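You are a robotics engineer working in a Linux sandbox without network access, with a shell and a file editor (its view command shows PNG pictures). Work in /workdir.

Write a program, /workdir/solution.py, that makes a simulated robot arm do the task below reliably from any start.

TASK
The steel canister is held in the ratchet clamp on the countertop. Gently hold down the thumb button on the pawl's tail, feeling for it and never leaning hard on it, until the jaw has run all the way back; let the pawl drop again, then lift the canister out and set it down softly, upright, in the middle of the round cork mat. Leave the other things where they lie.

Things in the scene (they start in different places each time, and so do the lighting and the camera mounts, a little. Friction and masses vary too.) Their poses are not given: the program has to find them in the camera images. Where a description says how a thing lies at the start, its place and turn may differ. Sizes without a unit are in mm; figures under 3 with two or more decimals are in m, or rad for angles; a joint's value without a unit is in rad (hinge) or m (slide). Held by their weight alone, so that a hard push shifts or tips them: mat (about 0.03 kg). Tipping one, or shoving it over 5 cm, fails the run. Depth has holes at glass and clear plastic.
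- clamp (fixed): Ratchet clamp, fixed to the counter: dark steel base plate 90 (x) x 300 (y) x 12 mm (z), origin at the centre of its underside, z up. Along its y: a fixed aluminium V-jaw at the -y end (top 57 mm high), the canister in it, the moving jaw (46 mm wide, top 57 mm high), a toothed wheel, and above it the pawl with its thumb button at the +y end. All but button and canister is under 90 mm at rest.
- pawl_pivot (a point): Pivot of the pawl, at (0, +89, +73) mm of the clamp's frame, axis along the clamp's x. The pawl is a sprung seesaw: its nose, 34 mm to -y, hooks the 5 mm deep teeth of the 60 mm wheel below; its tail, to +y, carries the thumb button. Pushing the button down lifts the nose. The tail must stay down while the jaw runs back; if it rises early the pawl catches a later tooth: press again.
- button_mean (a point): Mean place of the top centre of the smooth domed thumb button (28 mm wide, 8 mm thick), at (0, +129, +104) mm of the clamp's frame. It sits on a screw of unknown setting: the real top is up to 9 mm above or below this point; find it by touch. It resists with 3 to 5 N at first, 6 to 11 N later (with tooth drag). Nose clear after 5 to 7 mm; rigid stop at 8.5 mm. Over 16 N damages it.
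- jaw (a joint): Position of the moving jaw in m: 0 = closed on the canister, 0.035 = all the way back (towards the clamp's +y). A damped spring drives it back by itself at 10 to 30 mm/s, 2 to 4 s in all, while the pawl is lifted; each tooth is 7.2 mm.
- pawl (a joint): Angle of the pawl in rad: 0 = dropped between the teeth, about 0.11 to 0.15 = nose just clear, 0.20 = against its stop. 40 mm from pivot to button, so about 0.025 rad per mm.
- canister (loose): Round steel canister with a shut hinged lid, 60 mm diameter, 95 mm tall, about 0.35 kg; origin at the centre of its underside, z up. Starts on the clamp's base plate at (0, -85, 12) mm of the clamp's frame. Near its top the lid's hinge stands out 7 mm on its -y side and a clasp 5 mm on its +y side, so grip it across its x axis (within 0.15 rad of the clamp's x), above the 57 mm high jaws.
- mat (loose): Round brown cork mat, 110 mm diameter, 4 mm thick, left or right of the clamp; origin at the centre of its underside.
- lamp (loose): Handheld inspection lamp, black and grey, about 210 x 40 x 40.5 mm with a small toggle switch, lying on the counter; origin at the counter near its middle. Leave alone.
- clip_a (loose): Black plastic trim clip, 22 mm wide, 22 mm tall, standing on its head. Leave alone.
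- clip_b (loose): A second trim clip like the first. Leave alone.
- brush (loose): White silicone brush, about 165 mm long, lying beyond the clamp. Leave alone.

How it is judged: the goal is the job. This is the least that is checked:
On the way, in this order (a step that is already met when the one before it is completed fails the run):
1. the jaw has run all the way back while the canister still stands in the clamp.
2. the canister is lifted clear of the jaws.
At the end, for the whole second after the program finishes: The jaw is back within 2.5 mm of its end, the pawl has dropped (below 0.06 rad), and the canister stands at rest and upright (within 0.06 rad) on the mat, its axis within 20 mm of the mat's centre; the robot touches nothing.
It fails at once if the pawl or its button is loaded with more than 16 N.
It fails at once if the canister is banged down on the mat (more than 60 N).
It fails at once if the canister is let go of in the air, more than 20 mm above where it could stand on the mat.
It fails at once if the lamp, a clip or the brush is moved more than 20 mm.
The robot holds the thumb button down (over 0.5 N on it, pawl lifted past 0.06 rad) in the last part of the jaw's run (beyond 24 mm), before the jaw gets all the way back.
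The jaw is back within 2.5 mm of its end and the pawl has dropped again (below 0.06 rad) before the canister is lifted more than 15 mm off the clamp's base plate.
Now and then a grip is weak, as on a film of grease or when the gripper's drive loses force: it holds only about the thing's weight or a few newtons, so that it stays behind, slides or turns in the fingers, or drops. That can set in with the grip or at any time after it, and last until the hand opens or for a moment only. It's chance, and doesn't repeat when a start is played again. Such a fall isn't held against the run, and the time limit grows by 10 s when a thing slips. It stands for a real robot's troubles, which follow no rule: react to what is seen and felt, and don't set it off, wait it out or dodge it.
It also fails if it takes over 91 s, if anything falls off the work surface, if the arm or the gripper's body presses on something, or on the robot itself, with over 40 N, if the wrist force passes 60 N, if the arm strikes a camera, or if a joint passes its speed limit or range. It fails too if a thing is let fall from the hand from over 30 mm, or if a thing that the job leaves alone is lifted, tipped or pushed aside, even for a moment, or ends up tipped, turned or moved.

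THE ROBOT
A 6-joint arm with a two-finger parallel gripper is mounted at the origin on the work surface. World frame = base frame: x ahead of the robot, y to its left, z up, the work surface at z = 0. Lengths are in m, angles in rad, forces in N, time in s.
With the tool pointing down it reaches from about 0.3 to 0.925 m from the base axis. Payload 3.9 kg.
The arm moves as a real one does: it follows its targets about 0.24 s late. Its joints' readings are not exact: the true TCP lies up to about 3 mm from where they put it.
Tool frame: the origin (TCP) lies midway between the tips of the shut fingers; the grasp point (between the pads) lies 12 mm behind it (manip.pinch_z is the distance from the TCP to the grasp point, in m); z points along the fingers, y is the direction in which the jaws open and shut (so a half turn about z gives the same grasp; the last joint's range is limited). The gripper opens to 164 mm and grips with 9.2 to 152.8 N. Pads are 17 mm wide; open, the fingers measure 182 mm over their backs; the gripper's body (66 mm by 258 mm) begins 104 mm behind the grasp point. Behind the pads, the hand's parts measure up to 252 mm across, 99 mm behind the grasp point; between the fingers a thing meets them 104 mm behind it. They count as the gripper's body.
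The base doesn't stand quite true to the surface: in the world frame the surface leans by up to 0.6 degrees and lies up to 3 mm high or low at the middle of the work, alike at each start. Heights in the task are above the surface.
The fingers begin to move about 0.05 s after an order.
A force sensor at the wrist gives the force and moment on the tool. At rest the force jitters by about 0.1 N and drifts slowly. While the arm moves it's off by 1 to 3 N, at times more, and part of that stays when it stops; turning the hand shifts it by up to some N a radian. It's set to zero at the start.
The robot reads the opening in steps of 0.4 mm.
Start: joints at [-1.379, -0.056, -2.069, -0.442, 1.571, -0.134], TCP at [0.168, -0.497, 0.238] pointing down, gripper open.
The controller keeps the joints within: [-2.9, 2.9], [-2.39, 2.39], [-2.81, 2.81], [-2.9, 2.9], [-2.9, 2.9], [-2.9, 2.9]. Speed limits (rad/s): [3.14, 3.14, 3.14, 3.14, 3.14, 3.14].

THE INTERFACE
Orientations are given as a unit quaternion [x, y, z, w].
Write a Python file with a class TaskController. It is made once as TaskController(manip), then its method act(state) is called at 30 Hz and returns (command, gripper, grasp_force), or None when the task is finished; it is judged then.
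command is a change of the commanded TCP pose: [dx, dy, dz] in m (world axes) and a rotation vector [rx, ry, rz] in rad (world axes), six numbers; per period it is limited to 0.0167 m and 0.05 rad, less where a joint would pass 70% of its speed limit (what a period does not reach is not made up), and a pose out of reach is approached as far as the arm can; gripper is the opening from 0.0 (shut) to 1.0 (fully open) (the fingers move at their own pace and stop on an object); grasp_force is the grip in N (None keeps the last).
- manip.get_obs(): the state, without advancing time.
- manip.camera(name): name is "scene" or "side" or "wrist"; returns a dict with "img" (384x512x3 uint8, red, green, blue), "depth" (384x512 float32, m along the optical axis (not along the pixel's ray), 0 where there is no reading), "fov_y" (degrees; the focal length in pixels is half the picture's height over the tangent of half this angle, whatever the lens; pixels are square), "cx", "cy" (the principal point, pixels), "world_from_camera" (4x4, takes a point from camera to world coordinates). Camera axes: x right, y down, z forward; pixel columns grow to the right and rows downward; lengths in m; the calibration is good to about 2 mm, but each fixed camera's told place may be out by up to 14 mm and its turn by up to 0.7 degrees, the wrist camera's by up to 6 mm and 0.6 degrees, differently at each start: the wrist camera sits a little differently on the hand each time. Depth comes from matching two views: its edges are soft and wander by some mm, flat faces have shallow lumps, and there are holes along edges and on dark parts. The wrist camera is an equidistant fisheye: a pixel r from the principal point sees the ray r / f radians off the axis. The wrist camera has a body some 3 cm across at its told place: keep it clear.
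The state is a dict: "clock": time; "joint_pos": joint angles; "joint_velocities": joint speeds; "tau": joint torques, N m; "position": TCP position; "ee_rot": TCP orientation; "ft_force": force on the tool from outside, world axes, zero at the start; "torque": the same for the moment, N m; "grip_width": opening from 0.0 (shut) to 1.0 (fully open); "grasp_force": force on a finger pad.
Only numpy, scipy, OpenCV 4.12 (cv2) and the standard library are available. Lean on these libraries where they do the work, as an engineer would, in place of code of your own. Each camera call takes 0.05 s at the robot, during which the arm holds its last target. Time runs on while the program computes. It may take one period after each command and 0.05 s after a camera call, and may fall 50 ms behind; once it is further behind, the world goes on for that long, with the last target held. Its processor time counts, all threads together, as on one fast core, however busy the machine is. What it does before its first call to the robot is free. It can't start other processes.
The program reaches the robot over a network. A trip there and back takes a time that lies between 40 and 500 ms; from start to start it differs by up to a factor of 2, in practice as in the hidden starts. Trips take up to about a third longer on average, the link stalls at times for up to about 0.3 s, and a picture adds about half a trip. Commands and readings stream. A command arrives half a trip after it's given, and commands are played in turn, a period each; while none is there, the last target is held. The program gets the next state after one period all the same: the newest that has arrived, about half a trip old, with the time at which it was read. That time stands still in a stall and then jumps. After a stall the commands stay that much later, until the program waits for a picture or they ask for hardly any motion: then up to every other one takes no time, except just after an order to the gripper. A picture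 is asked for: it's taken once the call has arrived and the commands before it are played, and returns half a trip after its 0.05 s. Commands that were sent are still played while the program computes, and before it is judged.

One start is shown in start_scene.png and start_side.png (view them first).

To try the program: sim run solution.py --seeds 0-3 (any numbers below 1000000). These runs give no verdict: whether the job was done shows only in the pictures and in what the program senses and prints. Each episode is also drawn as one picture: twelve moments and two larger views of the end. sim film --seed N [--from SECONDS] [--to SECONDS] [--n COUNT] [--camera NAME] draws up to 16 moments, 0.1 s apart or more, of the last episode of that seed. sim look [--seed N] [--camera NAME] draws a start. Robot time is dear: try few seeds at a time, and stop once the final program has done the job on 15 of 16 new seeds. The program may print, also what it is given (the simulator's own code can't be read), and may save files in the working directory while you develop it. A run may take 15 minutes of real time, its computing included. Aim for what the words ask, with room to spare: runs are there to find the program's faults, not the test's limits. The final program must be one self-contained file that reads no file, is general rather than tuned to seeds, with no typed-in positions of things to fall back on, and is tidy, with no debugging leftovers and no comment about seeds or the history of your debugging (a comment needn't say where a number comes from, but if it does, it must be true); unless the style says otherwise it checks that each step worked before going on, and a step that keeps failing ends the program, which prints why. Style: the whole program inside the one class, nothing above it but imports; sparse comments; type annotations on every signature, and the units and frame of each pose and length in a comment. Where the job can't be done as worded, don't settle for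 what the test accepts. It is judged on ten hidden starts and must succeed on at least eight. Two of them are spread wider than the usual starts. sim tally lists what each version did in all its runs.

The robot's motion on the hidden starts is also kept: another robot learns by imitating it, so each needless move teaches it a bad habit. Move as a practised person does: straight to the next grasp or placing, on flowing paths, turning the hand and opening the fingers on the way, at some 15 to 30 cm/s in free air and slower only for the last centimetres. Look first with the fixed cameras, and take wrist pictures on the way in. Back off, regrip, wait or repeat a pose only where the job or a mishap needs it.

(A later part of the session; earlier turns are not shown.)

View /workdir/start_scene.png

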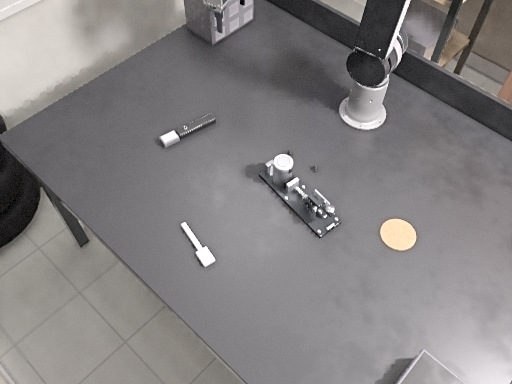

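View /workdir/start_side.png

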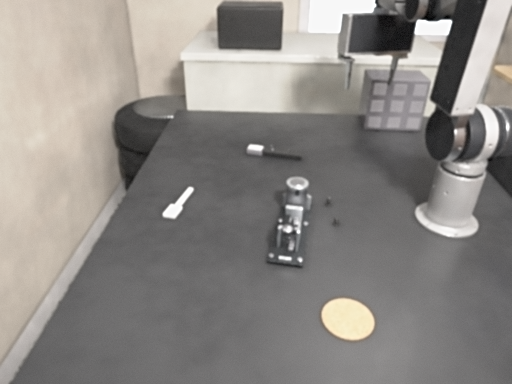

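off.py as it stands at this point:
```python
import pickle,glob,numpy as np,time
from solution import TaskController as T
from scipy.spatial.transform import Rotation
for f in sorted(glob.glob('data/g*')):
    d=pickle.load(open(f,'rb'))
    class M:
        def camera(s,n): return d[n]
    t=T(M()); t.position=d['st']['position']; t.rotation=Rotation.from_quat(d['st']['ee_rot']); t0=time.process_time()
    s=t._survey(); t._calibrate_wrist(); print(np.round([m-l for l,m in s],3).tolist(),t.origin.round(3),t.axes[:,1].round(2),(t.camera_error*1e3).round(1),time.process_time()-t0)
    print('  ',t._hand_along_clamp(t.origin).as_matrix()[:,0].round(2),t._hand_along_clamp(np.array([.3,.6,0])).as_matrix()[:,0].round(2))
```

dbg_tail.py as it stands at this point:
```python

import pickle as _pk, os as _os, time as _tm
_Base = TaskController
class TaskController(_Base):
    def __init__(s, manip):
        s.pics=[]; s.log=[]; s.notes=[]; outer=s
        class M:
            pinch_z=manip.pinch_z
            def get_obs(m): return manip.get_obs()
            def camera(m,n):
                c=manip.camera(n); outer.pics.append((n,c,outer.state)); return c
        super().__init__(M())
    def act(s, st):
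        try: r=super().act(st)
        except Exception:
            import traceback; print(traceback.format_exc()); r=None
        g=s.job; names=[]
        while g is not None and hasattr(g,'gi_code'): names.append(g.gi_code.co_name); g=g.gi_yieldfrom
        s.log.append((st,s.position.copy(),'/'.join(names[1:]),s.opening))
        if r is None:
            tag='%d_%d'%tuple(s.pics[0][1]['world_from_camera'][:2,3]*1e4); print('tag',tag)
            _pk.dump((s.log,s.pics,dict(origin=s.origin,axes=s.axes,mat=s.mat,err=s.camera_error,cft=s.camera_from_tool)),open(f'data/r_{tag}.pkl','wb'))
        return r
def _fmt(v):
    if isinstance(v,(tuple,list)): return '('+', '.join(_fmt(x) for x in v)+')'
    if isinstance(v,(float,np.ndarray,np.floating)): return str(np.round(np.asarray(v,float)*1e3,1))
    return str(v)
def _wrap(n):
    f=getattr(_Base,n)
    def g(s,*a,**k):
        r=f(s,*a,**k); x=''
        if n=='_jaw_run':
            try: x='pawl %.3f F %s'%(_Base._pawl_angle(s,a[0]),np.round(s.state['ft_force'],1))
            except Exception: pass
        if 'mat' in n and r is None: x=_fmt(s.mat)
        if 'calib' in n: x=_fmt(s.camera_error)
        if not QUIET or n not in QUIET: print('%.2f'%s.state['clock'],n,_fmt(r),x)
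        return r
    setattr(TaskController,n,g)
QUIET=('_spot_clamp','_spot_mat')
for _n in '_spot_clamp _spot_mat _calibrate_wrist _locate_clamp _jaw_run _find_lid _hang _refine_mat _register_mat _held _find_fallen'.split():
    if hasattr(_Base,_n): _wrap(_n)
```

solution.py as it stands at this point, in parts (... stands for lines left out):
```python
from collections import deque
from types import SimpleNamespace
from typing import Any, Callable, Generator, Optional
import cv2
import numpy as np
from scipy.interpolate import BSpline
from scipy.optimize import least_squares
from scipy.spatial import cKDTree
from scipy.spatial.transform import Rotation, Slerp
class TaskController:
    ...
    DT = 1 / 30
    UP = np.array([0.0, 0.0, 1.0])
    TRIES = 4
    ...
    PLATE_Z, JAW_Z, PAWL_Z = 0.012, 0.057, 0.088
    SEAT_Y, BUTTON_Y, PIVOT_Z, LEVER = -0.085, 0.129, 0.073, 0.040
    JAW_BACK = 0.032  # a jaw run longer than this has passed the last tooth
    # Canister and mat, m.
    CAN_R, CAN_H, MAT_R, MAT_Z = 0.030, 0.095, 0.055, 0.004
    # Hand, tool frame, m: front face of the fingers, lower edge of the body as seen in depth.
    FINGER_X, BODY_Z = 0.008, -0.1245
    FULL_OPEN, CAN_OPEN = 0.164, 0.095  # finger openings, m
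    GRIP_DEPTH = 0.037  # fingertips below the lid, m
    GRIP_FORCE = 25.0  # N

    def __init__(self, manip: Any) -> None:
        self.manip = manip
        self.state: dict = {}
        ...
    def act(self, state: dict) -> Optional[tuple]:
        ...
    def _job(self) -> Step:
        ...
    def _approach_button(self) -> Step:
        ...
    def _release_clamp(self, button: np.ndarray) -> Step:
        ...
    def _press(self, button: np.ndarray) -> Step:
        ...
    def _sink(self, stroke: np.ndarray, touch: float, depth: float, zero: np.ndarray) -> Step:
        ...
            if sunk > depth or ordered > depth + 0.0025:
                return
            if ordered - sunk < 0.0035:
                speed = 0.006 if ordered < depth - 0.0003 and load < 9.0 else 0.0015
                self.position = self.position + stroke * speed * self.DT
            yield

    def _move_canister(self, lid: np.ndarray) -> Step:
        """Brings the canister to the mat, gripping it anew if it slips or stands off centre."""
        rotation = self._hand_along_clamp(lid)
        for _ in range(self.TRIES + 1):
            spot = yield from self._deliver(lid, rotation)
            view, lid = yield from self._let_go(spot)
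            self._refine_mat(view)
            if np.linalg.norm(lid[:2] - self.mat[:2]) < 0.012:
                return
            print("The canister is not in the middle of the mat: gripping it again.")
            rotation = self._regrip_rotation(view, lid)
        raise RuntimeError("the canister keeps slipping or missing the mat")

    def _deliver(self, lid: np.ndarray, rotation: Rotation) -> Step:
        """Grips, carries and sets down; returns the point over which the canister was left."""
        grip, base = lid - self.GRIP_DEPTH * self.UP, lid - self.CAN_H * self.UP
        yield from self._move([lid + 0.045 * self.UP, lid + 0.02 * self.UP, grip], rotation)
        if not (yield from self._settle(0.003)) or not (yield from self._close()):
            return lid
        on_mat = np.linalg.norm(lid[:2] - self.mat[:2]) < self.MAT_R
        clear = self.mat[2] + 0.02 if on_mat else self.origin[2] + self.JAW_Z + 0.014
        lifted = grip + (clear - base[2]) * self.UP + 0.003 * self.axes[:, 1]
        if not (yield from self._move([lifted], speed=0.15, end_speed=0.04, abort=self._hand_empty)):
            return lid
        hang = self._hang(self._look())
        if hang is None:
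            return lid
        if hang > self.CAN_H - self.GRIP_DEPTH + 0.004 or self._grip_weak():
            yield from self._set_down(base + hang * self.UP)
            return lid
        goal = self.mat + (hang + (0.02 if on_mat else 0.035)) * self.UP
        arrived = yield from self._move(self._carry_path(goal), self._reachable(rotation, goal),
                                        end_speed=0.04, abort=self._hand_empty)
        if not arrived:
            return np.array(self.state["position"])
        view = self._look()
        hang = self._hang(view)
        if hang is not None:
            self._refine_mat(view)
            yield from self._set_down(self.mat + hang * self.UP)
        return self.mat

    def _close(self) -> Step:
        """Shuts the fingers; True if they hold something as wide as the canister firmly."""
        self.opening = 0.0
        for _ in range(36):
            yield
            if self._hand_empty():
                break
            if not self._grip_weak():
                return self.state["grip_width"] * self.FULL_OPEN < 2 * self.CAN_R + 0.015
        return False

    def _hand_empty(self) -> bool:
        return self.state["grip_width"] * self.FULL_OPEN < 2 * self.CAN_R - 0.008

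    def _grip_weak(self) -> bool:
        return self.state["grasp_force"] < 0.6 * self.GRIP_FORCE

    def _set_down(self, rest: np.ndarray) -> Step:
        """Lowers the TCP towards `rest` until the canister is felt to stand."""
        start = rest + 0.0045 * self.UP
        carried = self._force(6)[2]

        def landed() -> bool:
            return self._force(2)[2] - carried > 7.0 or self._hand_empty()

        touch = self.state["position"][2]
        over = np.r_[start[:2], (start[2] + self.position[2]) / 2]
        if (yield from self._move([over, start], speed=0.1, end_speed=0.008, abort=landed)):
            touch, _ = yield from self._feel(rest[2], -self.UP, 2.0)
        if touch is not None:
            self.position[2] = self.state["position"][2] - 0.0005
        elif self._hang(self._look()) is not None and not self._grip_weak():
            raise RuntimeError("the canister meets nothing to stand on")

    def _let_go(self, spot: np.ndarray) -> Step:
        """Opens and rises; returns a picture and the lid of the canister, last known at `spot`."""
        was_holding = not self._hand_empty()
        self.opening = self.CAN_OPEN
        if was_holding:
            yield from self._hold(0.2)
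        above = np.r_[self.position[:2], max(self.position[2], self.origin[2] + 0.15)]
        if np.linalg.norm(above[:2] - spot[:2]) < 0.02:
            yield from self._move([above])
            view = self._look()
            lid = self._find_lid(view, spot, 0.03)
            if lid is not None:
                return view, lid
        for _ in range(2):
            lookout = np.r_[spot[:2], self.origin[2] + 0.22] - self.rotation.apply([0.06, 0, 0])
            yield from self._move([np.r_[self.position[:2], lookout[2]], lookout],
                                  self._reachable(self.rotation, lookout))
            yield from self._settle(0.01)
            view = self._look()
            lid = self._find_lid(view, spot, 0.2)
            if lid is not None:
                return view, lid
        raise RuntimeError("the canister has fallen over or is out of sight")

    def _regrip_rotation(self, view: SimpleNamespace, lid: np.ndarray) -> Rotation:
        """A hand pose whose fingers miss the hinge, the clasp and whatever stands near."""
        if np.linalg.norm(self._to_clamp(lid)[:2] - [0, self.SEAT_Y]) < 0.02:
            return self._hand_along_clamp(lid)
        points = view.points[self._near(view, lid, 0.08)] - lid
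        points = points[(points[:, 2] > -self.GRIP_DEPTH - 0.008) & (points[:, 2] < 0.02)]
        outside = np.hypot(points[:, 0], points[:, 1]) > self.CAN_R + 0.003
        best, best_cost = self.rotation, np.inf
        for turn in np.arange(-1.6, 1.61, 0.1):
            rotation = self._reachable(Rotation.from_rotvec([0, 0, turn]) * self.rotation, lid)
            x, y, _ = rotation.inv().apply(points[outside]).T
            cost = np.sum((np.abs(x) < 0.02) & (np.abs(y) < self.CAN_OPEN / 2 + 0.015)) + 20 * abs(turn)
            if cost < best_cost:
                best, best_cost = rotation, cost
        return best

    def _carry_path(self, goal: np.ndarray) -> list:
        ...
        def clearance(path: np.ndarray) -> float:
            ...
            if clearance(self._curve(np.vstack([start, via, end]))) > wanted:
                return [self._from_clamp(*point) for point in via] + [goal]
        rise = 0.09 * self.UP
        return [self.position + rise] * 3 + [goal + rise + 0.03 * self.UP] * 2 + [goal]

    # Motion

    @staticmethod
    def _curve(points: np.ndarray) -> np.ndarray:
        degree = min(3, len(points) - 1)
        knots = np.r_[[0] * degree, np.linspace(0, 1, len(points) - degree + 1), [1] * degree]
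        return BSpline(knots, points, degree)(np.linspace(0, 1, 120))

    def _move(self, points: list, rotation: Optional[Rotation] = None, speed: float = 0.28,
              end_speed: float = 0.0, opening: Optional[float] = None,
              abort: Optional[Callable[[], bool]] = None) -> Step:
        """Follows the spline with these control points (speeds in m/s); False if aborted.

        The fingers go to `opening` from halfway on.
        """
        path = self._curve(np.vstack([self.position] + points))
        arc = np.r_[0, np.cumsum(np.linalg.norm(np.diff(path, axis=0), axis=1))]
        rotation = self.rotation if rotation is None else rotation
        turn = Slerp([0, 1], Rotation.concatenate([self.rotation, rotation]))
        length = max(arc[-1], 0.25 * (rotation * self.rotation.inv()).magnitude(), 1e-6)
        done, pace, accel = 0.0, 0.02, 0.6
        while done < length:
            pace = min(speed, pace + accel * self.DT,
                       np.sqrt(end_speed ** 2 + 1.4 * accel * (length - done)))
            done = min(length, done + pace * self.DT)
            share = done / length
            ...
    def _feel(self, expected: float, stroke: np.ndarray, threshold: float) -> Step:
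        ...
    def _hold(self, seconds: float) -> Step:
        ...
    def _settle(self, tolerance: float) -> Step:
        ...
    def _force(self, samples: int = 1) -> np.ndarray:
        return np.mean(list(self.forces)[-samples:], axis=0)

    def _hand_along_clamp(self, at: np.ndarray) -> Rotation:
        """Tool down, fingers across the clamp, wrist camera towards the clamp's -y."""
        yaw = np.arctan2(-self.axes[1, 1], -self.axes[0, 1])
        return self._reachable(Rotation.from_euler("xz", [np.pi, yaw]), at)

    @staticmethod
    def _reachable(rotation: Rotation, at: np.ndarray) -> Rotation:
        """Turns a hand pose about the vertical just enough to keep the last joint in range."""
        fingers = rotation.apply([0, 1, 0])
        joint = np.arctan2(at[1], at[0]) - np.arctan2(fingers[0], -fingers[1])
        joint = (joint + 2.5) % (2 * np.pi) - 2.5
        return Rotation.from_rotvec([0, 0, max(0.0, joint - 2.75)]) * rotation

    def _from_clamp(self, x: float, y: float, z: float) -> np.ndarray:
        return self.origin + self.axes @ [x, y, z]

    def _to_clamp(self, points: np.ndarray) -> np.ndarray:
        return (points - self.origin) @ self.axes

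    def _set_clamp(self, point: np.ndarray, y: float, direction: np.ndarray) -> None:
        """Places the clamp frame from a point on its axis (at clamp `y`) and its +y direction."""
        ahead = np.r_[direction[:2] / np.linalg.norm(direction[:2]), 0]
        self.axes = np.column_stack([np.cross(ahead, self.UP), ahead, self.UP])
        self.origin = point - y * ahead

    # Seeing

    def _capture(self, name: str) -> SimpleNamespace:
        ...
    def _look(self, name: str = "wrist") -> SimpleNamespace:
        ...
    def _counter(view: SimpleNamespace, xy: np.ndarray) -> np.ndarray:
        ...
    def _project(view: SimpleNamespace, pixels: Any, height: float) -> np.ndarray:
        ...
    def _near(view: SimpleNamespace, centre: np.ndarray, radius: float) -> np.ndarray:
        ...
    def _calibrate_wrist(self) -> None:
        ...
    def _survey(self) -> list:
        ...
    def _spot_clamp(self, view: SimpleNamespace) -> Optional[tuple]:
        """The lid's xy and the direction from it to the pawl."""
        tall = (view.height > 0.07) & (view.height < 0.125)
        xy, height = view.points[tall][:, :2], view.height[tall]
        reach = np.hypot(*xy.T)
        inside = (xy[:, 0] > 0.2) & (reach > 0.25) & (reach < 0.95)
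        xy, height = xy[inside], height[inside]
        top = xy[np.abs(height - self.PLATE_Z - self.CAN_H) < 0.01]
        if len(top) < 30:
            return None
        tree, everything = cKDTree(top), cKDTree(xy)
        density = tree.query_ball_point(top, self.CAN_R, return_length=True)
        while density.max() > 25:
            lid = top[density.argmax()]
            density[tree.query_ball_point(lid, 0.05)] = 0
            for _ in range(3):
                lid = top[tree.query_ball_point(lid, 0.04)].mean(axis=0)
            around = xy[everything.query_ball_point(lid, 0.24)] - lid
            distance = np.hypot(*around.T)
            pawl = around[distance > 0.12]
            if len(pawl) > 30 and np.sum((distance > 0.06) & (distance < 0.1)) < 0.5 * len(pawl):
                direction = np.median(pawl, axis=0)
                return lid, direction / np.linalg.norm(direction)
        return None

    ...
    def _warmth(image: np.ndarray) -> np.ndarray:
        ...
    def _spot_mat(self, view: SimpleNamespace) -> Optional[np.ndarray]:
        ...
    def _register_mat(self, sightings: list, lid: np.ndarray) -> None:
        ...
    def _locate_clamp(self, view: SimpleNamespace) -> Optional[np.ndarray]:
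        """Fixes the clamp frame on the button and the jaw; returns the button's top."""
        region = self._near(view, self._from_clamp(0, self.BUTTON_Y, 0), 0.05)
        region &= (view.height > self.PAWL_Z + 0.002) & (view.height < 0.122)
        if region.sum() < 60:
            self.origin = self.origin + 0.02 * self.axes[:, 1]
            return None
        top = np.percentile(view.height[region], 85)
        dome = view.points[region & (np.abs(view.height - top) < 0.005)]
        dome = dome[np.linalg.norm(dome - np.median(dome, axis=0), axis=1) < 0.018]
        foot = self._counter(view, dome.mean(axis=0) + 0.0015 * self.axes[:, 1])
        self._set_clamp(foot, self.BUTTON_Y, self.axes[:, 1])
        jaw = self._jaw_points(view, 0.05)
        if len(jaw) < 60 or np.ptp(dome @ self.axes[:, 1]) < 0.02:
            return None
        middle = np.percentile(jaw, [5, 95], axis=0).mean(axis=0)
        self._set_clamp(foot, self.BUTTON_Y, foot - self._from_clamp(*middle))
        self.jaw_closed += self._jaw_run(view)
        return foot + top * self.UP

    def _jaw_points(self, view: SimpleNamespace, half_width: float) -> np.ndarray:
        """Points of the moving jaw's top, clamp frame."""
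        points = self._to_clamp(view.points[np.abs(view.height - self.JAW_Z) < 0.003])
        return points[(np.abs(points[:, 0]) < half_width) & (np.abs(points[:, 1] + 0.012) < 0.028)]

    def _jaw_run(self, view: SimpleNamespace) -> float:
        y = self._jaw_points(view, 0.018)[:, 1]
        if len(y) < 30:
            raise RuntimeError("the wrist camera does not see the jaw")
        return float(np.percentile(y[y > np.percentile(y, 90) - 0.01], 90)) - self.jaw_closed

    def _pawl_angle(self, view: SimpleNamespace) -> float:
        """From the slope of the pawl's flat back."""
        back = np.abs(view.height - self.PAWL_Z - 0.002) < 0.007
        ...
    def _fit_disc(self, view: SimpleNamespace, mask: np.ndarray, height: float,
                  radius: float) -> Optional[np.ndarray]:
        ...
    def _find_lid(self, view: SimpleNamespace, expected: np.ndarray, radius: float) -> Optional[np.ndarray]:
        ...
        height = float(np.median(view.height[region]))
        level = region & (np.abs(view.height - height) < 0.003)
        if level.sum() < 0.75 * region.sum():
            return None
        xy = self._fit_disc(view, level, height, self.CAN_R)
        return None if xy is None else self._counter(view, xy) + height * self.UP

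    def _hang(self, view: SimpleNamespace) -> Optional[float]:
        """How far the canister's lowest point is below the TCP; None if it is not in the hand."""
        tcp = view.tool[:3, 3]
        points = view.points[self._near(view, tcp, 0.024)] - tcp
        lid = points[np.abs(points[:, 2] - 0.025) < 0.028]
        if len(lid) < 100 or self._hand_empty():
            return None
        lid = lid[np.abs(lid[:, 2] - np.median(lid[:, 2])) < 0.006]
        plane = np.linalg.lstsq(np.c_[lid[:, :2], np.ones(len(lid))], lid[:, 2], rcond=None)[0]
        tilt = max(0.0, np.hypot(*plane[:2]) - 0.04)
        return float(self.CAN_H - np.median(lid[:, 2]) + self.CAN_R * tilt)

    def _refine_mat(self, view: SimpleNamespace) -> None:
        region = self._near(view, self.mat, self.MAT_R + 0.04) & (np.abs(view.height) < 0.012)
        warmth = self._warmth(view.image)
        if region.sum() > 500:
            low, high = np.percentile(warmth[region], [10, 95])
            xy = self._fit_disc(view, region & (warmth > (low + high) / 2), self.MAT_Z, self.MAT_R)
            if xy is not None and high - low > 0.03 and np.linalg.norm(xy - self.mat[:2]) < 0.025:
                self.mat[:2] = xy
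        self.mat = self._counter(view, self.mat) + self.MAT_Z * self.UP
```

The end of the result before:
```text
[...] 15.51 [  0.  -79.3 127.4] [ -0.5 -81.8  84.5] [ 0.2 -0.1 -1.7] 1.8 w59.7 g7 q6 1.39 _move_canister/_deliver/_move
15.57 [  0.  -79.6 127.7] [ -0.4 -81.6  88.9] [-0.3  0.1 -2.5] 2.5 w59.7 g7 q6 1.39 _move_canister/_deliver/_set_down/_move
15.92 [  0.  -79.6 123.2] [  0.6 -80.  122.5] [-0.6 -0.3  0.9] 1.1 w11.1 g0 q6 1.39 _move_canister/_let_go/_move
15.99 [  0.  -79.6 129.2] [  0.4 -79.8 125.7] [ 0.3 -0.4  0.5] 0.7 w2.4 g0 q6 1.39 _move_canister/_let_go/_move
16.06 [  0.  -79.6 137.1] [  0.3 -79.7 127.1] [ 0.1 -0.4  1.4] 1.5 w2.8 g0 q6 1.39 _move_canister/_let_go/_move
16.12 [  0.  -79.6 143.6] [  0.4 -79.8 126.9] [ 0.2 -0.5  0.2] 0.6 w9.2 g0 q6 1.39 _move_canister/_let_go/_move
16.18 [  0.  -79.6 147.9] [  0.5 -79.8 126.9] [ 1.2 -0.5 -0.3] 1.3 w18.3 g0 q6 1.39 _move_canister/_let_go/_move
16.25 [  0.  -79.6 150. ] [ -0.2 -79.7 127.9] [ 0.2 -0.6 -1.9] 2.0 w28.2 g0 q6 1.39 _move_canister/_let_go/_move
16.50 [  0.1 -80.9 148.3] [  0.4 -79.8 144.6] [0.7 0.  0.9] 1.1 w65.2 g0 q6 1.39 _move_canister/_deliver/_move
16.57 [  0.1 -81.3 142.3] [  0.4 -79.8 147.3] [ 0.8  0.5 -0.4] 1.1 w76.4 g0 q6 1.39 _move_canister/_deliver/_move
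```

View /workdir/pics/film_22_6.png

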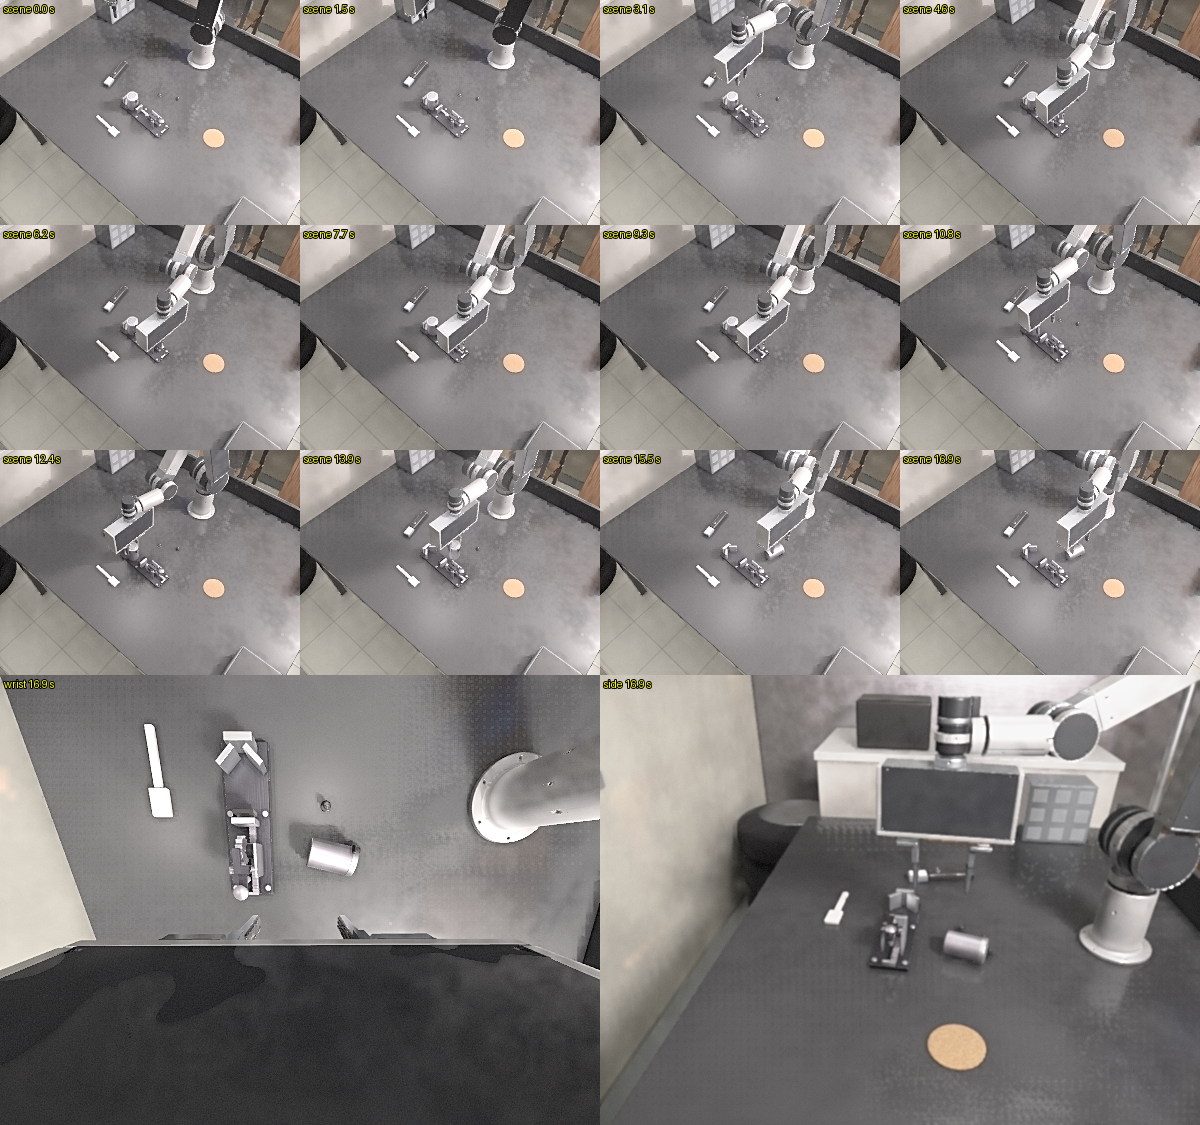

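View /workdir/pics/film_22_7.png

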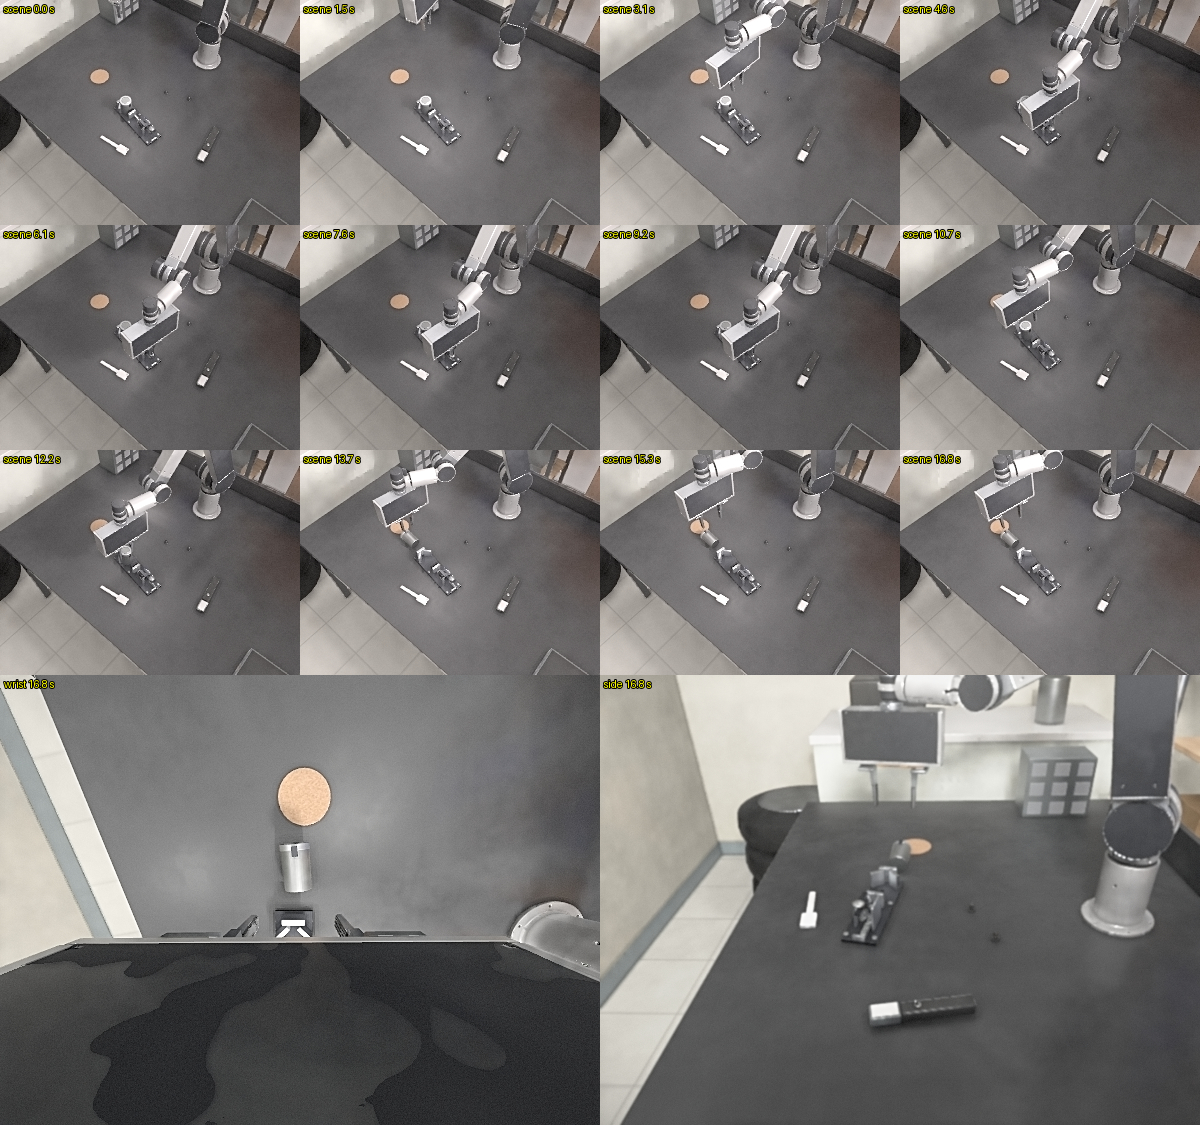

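```bash
cd /workdir; python3 - <<'E'
s=open('solution.py').read()
s=s.replace('''    def _hang(self''','''    def _find_fallen(self, view: SimpleNamespace) -> Optional[tuple]:
        """The centre of the canister lying on its side, and its axis from base to lid."""
        raised = (view.height > 0.046) & (view.height < 0.085)
        x, y, _ = self._to_clamp(view.points[raised]).T
        raised[raised] = (np.abs(x) > 0.04) | (np.abs(y) > 0.152) | (np.abs(y + 0.055) < 0.032)
        _, labels, stats, _ = cv2.connectedComponentsWithStats(raised.astype(np.uint8))
        areas = stats[1:, cv2.CC_STAT_AREA]
        if not len(areas) or areas.max() < 700:
            return None
        back = view.points[labels == areas.argmax() + 1].astype(float)
        middle = back.mean(axis=0)
        long = np.linalg.eigh(np.cov(back[:, :2].T))[1][:, 1]

        def cylinder(fit: np.ndarray) -> tuple:
            axis = Rotation.from_euler("yz", fit[:2]).apply([1, 0, 0])
            return middle + fit[2] * np.cross(self.UP, axis) + fit[3] * self.UP, axis

        def bulge(fit: np.ndarray, points: np.ndarray) -> np.ndarray:
            centre, axis = cylinder(fit)
            return np.linalg.norm(np.cross(points - centre, axis), axis=1) - self.CAN_R

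        fit = least_squares(bulge, [0, np.arctan2(long[1], long[0]), 0, -0.025], args=(back[::4],),
                            loss="soft_l1", f_scale=0.001)
        centre, axis = cylinder(fit.x)
        first, last = np.percentile((back - centre) @ axis, [1, 99])
        if np.median(np.abs(fit.fun)) > 0.002 or abs(last - first - self.CAN_H) > 0.015:
            return None
        centre = centre + axis * (first + last) / 2
        # The hinge and the clasp stand out at the lid's end.
        upper = view.points[self._near(view, centre, 0.065) & (view.points[..., 2] > centre[2])]
        along = (upper - centre) @ axis
        proud = (np.abs(bulge(fit.x, upper) - 0.005) < 0.003) & (np.abs(np.abs(along) - 0.038) < 0.012)
        return centre, axis * (1 if np.sum(np.sign(along[proud])) > 0 else -1)

    def _hang(self''')
open('solution.py','w').write(s)
E
cat > ly.py <<'E'
import pickle,sys,glob,os,numpy as np,cv2
from solution import TaskController as T
np.set_printoptions(precision=3,suppress=True,linewidth=170)
ims=[]
for tag in sys.argv[1:]:
  log,pics,I=pickle.load(open(f'data/r_{tag}.pkl','rb'))
  for n,c,s in pics[-6:]:
    class M:
        def camera(s,n): return c
    t=T(M()); t.camera_error=I['err']; t.camera_from_tool=I['cft']; t.origin=I['origin']; t.axes=I['axes']
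    v=t._look(); r=t._find_fallen(v); print(tag,s['clock'],r)
    if r is None: continue
    ce,a=r; P=v.points[t._near(v,ce,.07)&(v.height>.01)&(v.height<.1)]-ce; al=P@a; b=np.cross([0,0,1],a); ang=np.arctan2(P@b,P[:,2]); rad=np.linalg.norm(np.cross(P,a),axis=1)-.03
    im=np.zeros((400,520,3),np.uint8); col=cv2.applyColorMap(np.clip((rad+.003)/.011*255,0,255).astype(np.uint8)[:,None],cv2.COLORMAP_TURBO)[:,0]
    for x,y,cc in zip(al,ang,col): cv2.circle(im,(int(260+x*4000),int(200+y*100)),3,tuple(map(int,cc)),-1)
    pr=(P[:,2]>0)&(abs(rad-.005)<.003)&(abs(abs(al)-.038)<.012); print('   votes',(al[pr]>0).sum(),(al[pr]<0).sum())
    d=np.nan_to_num(np.linalg.norm(v.points-ce-[0,0,.03],axis=2),nan=9); i,j=np.unravel_index(d.argmin(),d.shape)
    ims.append(np.vstack([im,cv2.resize(cv2.getRectSubPix(c['img'][...,::-1].copy(),(104,80),(float(j),float(i))),(520,400))]))
cv2.imwrite('a.png',np.hstack(ims))
E
python3 ly.py 11719_5749 11605_5631
```

View /workdir/a.png

```text
11719_5749 8.925 None
11719_5749 9.1583 None
11719_5749 10.0833 None
11719_5749 12.725 None
11719_5749 15.2 (array([0.387, 0.078, 0.027]), array([-0.955,  0.297,  0.001]))
   votes 69 6
11719_5749 15.4 (array([0.387, 0.079, 0.026]), array([-0.957,  0.289,  0.002]))
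   votes 68 6
11605_5631 8.475 None
11605_5631 8.6917 None
11605_5631 9.6167 None
11605_5631 12.225 None
11605_5631 15.0833 (array([ 0.563, -0.28 ,  0.032]), array([-0.08 , -0.992,  0.098]))
   votes 133 4
11605_5631 15.2167 (array([ 0.563, -0.28 ,  0.032]), array([-0.082, -0.992,  0.097]))
   votes 134 3
```

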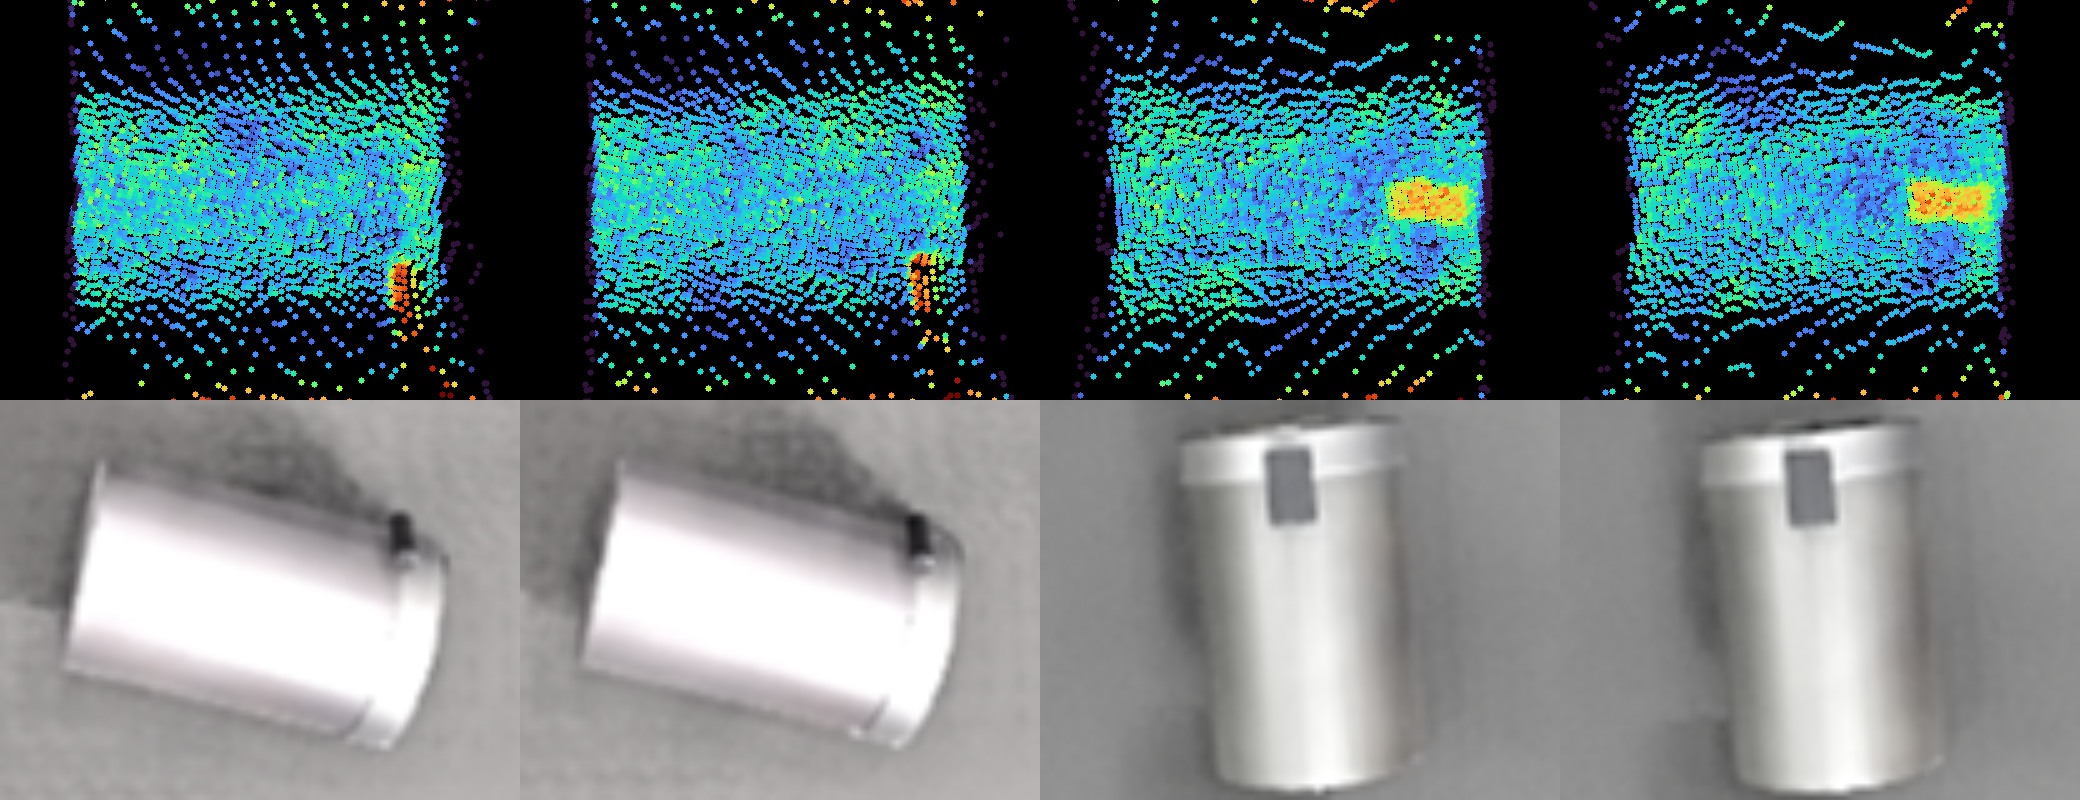

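```bash
cd /workdir; python3 - <<'E'
s=open('solution.py').read()
def rep(a,b,new):
    global s
    i=s.index(a); j=s.index(b,i); s=s[:i]+new+s[j:]
def sub(a,b):
    global s
    assert s.count(a)==1,a
    s=s.replace(a,b)
rep("    def _move_canister(","    def _deliver(",'''    def _move_canister(self, lid: np.ndarray) -> Step:
        """Brings the canister to the mat, gripping it anew if it slips or stands off centre."""
        attempt = self._deliver(lid, self._hand_along_clamp(lid))
        for _ in range(self.TRIES + 1):
            spot = yield from attempt
            view, lid = yield from self._let_go(spot)
            self._refine_mat(view)
            if lid is None:
                print("The canister has fallen over.")
                attempt = self._stand_up(view)
            elif np.linalg.norm(lid[:2] - self.mat[:2]) > 0.012:
                print("The canister is not in the middle of the mat.")
                attempt = self._deliver(lid, self._regrip_rotation(view, lid))
            else:
                return
        raise RuntimeError("the canister keeps slipping or missing the mat")

''')
sub("yield from self._set_down(base + hang * self.UP)","yield from self._set_down(np.r_[lifted[:2], base[2] + hang])")
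rep("    def _close(","    def _hand_empty(",'''    def _stand_up(self, view: SimpleNamespace) -> Step:
        """Takes the lying canister with a slanted hand and turns it upright on the way to the mat."""
        centre, axis = self._find_fallen(view)
        upright = self.mat + self.CAN_H / 2 * self.UP
        pick, place = self._slanted_grips(view, centre, axis, upright)
        reach = np.array([0, 0, self.manip.pinch_z])
        grip, rest = centre + pick.apply(reach), upright + place.apply(reach)
        self.opening = self.NARROW_OPEN
        yield from self._move([grip + 0.11 * self.UP], pick, end_speed=0.1)
        yield from self._move([grip], speed=0.15)
        if not (yield from self._settle(0.003)) or not (yield from self._close()):
            return centre
        high = self.origin[2] + 0.19
        yield from self._move([grip + 0.06 * self.UP], speed=0.15, end_speed=0.15, abort=self._hand_empty)
        via = [np.r_[grip[:2], high]] * 2 + [np.r_[rest[:2], high]] * 2 + [rest + 0.05 * self.UP]
        if not (yield from self._move(via, place, end_speed=0.08, abort=self._hand_empty)):
            return np.array(self.state["position"])
        yield from self._set_down(rest)
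        return self.mat

    def _slanted_grips(self, view: SimpleNamespace, centre: np.ndarray, axis: np.ndarray,
                       upright: np.ndarray) -> tuple:
        """Hand rotations for taking the canister at `centre` and standing its centre at `upright`."""
        points = view.points[(view.height > 0.008) & (view.height < 0.13)].astype(float)
        own = np.linalg.norm(np.cross(points - centre, axis), axis=1) < self.CAN_R + 0.009
        points = points[~(own & (np.abs((points - centre) @ axis) < 0.06))][::3]

        def free(at: np.ndarray, rotation: Rotation) -> bool:
            x, y, z = rotation.inv().apply(points - at).T
            fingers = (np.abs(x) < 0.014) & (np.abs(y) < self.NARROW_OPEN / 2 + 0.012) & (z < 0.016)
            body = (np.abs(x) < 0.043) & (np.abs(y) < 0.137) & (z < -0.092)
            wrist = np.hypot(*(at - rotation.apply([0, 0, 0.33]))[:2])
            return (np.sum(fingers | body) < 5 and 0.22 < wrist < 0.88
                    and abs(self._last_joint(rotation, at)) < 2.4)

        across = np.cross(axis, self.UP)
        across /= np.linalg.norm(across)
        raise_lid = Rotation.from_rotvec(across * np.arccos(axis[2]))
        best, best_cost = None, np.inf
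        for slant in (0.78, 0.5):
            pointing = -np.cos(slant) * np.cross(across, axis) - np.sin(slant) * axis
            for jaws in (across, -across):
                pick = Rotation.from_matrix(np.column_stack([np.cross(jaws, pointing), jaws, pointing]))
                if not free(centre, pick):
                    continue
                for turn in np.arange(-1.6, 1.61, 0.4):
                    place = Rotation.from_rotvec([0, 0, turn]) * raise_lid * pick
                    cost = (pick * self.rotation.inv()).magnitude() + abs(turn) - 5 * slant
                    if cost < best_cost and free(upright, place):
                        best, best_cost = (pick, place), cost
        if best is None:
            raise RuntimeError("the canister lies where the hand cannot take it")
        return best

    def _close(self) -> Step:
        """Shuts the fingers; True if they hold something as wide as the canister firmly."""
        self.opening = 0.0
        for _ in range(36):
            yield
            if self._hand_empty():
                break
            if not self._grip_weak():
                return self.state["grip_width"] * self.FULL_OPEN < 2 * self.CAN_R + 0.015
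        return False

''')
sub("< 0.6 * self.GRIP_FORCE","< 0.8 * self.GRIP_FORCE")
rep("        touch = self.state[\"position\"][2]\n        over","    def _regrip_rotation(",'''        over = np.r_[start[:2], (start[2] + self.position[2]) / 2]
        if (yield from self._move([over, start], speed=0.1, end_speed=0.008, abort=landed)):
            yield from self._feel(rest[2], -self.UP, 2.0)
        self.position[2] = self.state["position"][2] - 0.0005

    def _let_go(self, spot: np.ndarray) -> Step:
        """Opens, rises and looks for the canister near `spot`.

        Returns the picture and the centre of the lid, or None for it if the canister lies.
        """
        self.opening = max(self.CAN_OPEN, self.opening)
        if not self._hand_empty():
            yield from self._hold(0.2)
        level = Rotation.from_euler("xz", [np.pi, self._heading(self.rotation)])
        slanted = (level * self.rotation.inv()).magnitude() > 0.1
        if np.linalg.norm(self.position[:2] - spot[:2]) < 0.02 and not slanted:
            yield from self._move([np.r_[self.position[:2], self.origin[2] + 0.15]])
            view = self._look()
            lid = self._find_lid(view, spot, 0.03)
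            if lid is not None:
                return view, lid
        lookout = np.r_[spot[:2], self.origin[2] + 0.22] - level.apply([0.06, 0, 0])
        yield from self._move([np.r_[self.position[:2], lookout[2]]] * 2 + [lookout],
                              self._reachable(level, lookout))
        before = None
        for _ in range(2 * self.TRIES):
            yield from self._hold(0.2)
            view = self._look()
            lid, fallen = self._find_lid(view, spot, 0.2), self._find_fallen(view)
            at_rest = fallen and before and np.linalg.norm(fallen[0] - before[0]) < 0.002
            if lid is not None or at_rest:
                return view, lid
            before = fallen
        raise RuntimeError("the canister is out of sight or lies on the clamp")

''')
sub("self.opening = max(self.CAN_OPEN, self.opening)","self.opening = self.NARROW_OPEN")
sub("    FULL_OPEN, CAN_OPEN = 0.164, 0.095  # finger openings, m","    FULL_OPEN, CAN_OPEN = 0.164, 0.086  # finger openings, m")
s=s.replace("NARROW_OPEN","CAN_OPEN")
sub("        self.opening = self.CAN_OPEN\n        yield from self._move([grip + 0.11","        yield from self._move([grip + 0.11")
rep("    @staticmethod\n    def _reachable(","    def _from_clamp(",'''    @staticmethod
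    def _heading(rotation: Rotation) -> float:
        """The hand's yaw, read from the direction in which the fingers open."""
        jaws = rotation.apply([0, 1, 0])
        return float(np.arctan2(jaws[0], -jaws[1]))

    def _last_joint(self, rotation: Rotation, at: np.ndarray) -> float:
        """Roughly where the last joint ends up if the hand turns the short way to this pose."""
        here, heading = np.arctan2(self.position[1], self.position[0]), self._heading(self.rotation)
        joint, turn = np.angle(np.exp(1j * np.array([here - heading, self._heading(rotation) - heading])))
        return float(joint + np.arctan2(at[1], at[0]) - here - turn)

    def _reachable(self, rotation: Rotation, at: np.ndarray) -> Rotation:
        """Turns a hand pose about the vertical just enough to keep the last joint in range."""
        joint = self._last_joint(rotation, at)
        return Rotation.from_rotvec([0, 0, joint - np.clip(joint, -2.6, 2.8)]) * rotation

''')
sub("""            around = xy[everything.query_ball_point(lid, 0.24)] - lid
            distance = np.hypot(*around.T)
            pawl = around[distance > 0.12]
            if len(pawl) > 30 and np.sum((distance > 0.06) & (distance < 0.1)) < 0.5 * len(pawl):
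""","""            disc, wider = (tree.query_ball_point(lid, r, return_length=True) for r in (0.045, 0.11))
            around = xy[everything.query_ball_point(lid, 0.24)] - lid
            pawl = around[np.hypot(*around.T) > 0.12]
            if wider < 1.25 * disc and 30 < len(pawl) < 4 * disc:
""")
sub("self.jaw_closed += self._jaw_run(view)","self.jaw_closed = self._jaw_face(view)")
sub("""    def _jaw_run(self, view: SimpleNamespace) -> float:
        y =""","""    def _jaw_face(self, view: SimpleNamespace) -> float:
        \"\"\"Clamp y of the moving jaw's rear face.\"\"\"
        y =""")
sub("""- 0.01], 90)) - self.jaw_closed
""","""- 0.01], 90))

    def _jaw_run(self, view: SimpleNamespace) -> float:
        return self._jaw_face(view) - self.jaw_closed
""")
sub("self.MAT_R + 0.04) &","self.MAT_R + 0.05) &")
sub("np.linalg.norm(xy - self.mat[:2]) < 0.025","np.linalg.norm(xy - self.mat[:2]) < 0.045")
open('solution.py','w').write(s)
E
python3 off.py
cat > mk.sh <<'E'
(cat solution.py dbg_tail.py; echo "QUIET=('_spot_clamp','_spot_mat','_jaw_run','_calibrate_wrist','_locate_clamp'); DELAY=$2; LEN=$3"; cat drop_tail.py) > $1
E
sh mk.sh d2.py 1.5 7; sim run d2.py --seeds 6-7
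```

```text
[[-0.07, 0.434], [-0.061, 0.43]] [0.461 0.022 0.   ] [-0.07  1.    0.  ] [ 0.3  1.6 -3.9] 0.05301824100000008
   [ 0.07 -1.    0.  ] [ 0.07 -1.    0.  ]
[[-0.035, 0.395], [-0.035, 0.39]] [0.619 0.003 0.   ] [0.35 0.94 0.  ] [-3.2  3.5 -3.6] 0.105855861
   [-0.35 -0.94  0.  ] [-0.12 -0.99  0.  ]
[[-0.156, -0.282], [-0.155, -0.281]] [0.629 0.078 0.   ] [-0.33  0.94  0.  ] [-2.7 -1.9 -1.7] 0.09168206699999981
   [ 0.33 -0.94  0.  ] [ 0.33 -0.94  0.  ]
[[-0.052, 0.428], [-0.048, 0.425]] [0.633 0.044 0.   ] [0.28 0.96 0.  ] [-4.4  3.  -0.2] 0.10533090899999986
   [-0.28 -0.96  0.  ] [-0.12 -0.99  0.  ]
[[-0.107, 0.401], [-0.102, 0.397]] [ 0.575 -0.029  0.   ] [0.15 0.99 0.  ] [4.  3.6 1.4] 0.09467676000000003
   [-0.15 -0.99  0.  ] [-0.12 -0.99 -0.  ]
[[-0.095, -0.234], [-0.092, -0.23]] [ 0.615 -0.043  0.   ] [0.28 0.96 0.  ] [1.4 2.1 2.9] 0.09589389700000006
   [-0.28 -0.96  0.  ] [-0.12 -0.99  0.  ]
seed 6: stopped at 18.44 s: the arm or the gripper's body pressed on something with over 40 N (18.44 s)
  peaks (forces smoothed over 0.04 s; joint_speed as a share of its limit): {'wrist_N': 47.34, 'joint_speed': 0.64}
  printed:
    10.08 _find_lid [547.7 -83.6 105.5] 
    10.08 _register_mat None [ 4.242e+02  3.607e+02 -1.000e-01]
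    12.65 _hang 57.9 
    15.20 _find_lid None 
    15.20 _find_fallen ([397.6  77.4  26.6], [-902.6  430.5    4. ]) 
    15.57 _find_lid None 
    15.57 _find_fallen ([398.1  79.   26.7], [-899.3  437.3    3.1]) 
    15.57 _refine_mat None [424.2 360.7  -1.6]
    The canister has fallen over.
    15.57 _find_fallen ([398.1  79.   26.7], [-899.3  437.3    3.1]) 
seed 7: ran (25.08 s)
  peaks (forces smoothed over 0.04 s; joint_speed as a share of its limit): {'wrist_N': 10.74, 'joint_speed': 0.59}
  printed:
    9.62 _find_lid [ 603.3 -114.   104.4] 
    9.62 _register_mat None [ 520.  -418.7   -0.9]
    12.19 _hang 57.2 
    15.12 _find_lid None 
    15.12 _find_fallen ([ 566.9 -269.9   31.8], [-123.3 -987.8   95.6]) 
    15.53 _find_lid None 
    15.53 _find_fallen ([ 567.  -269.8   31.8], [-122.5 -987.7   96.8]) 
    15.53 _refine_mat None [ 521.5 -414.9    2.5]
    The canister has fallen over.
    15.53 _find_fallen ([ 567.  -269.8   31.8], [-122.5 -987.7   96.8]) 
    23.58 _find_lid [ 522.9 -415.7   98.9] 
    23.58 _find_fallen None 
    23.58 _refine_mat None [ 519.2 -414.4    2.8]
    tag 11605_5631
seed 6 drawn, picture: /workdir/pics/film_25_6.png
seed 7 drawn, picture: /workdir/pics/film_25_7.png
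2 run
```

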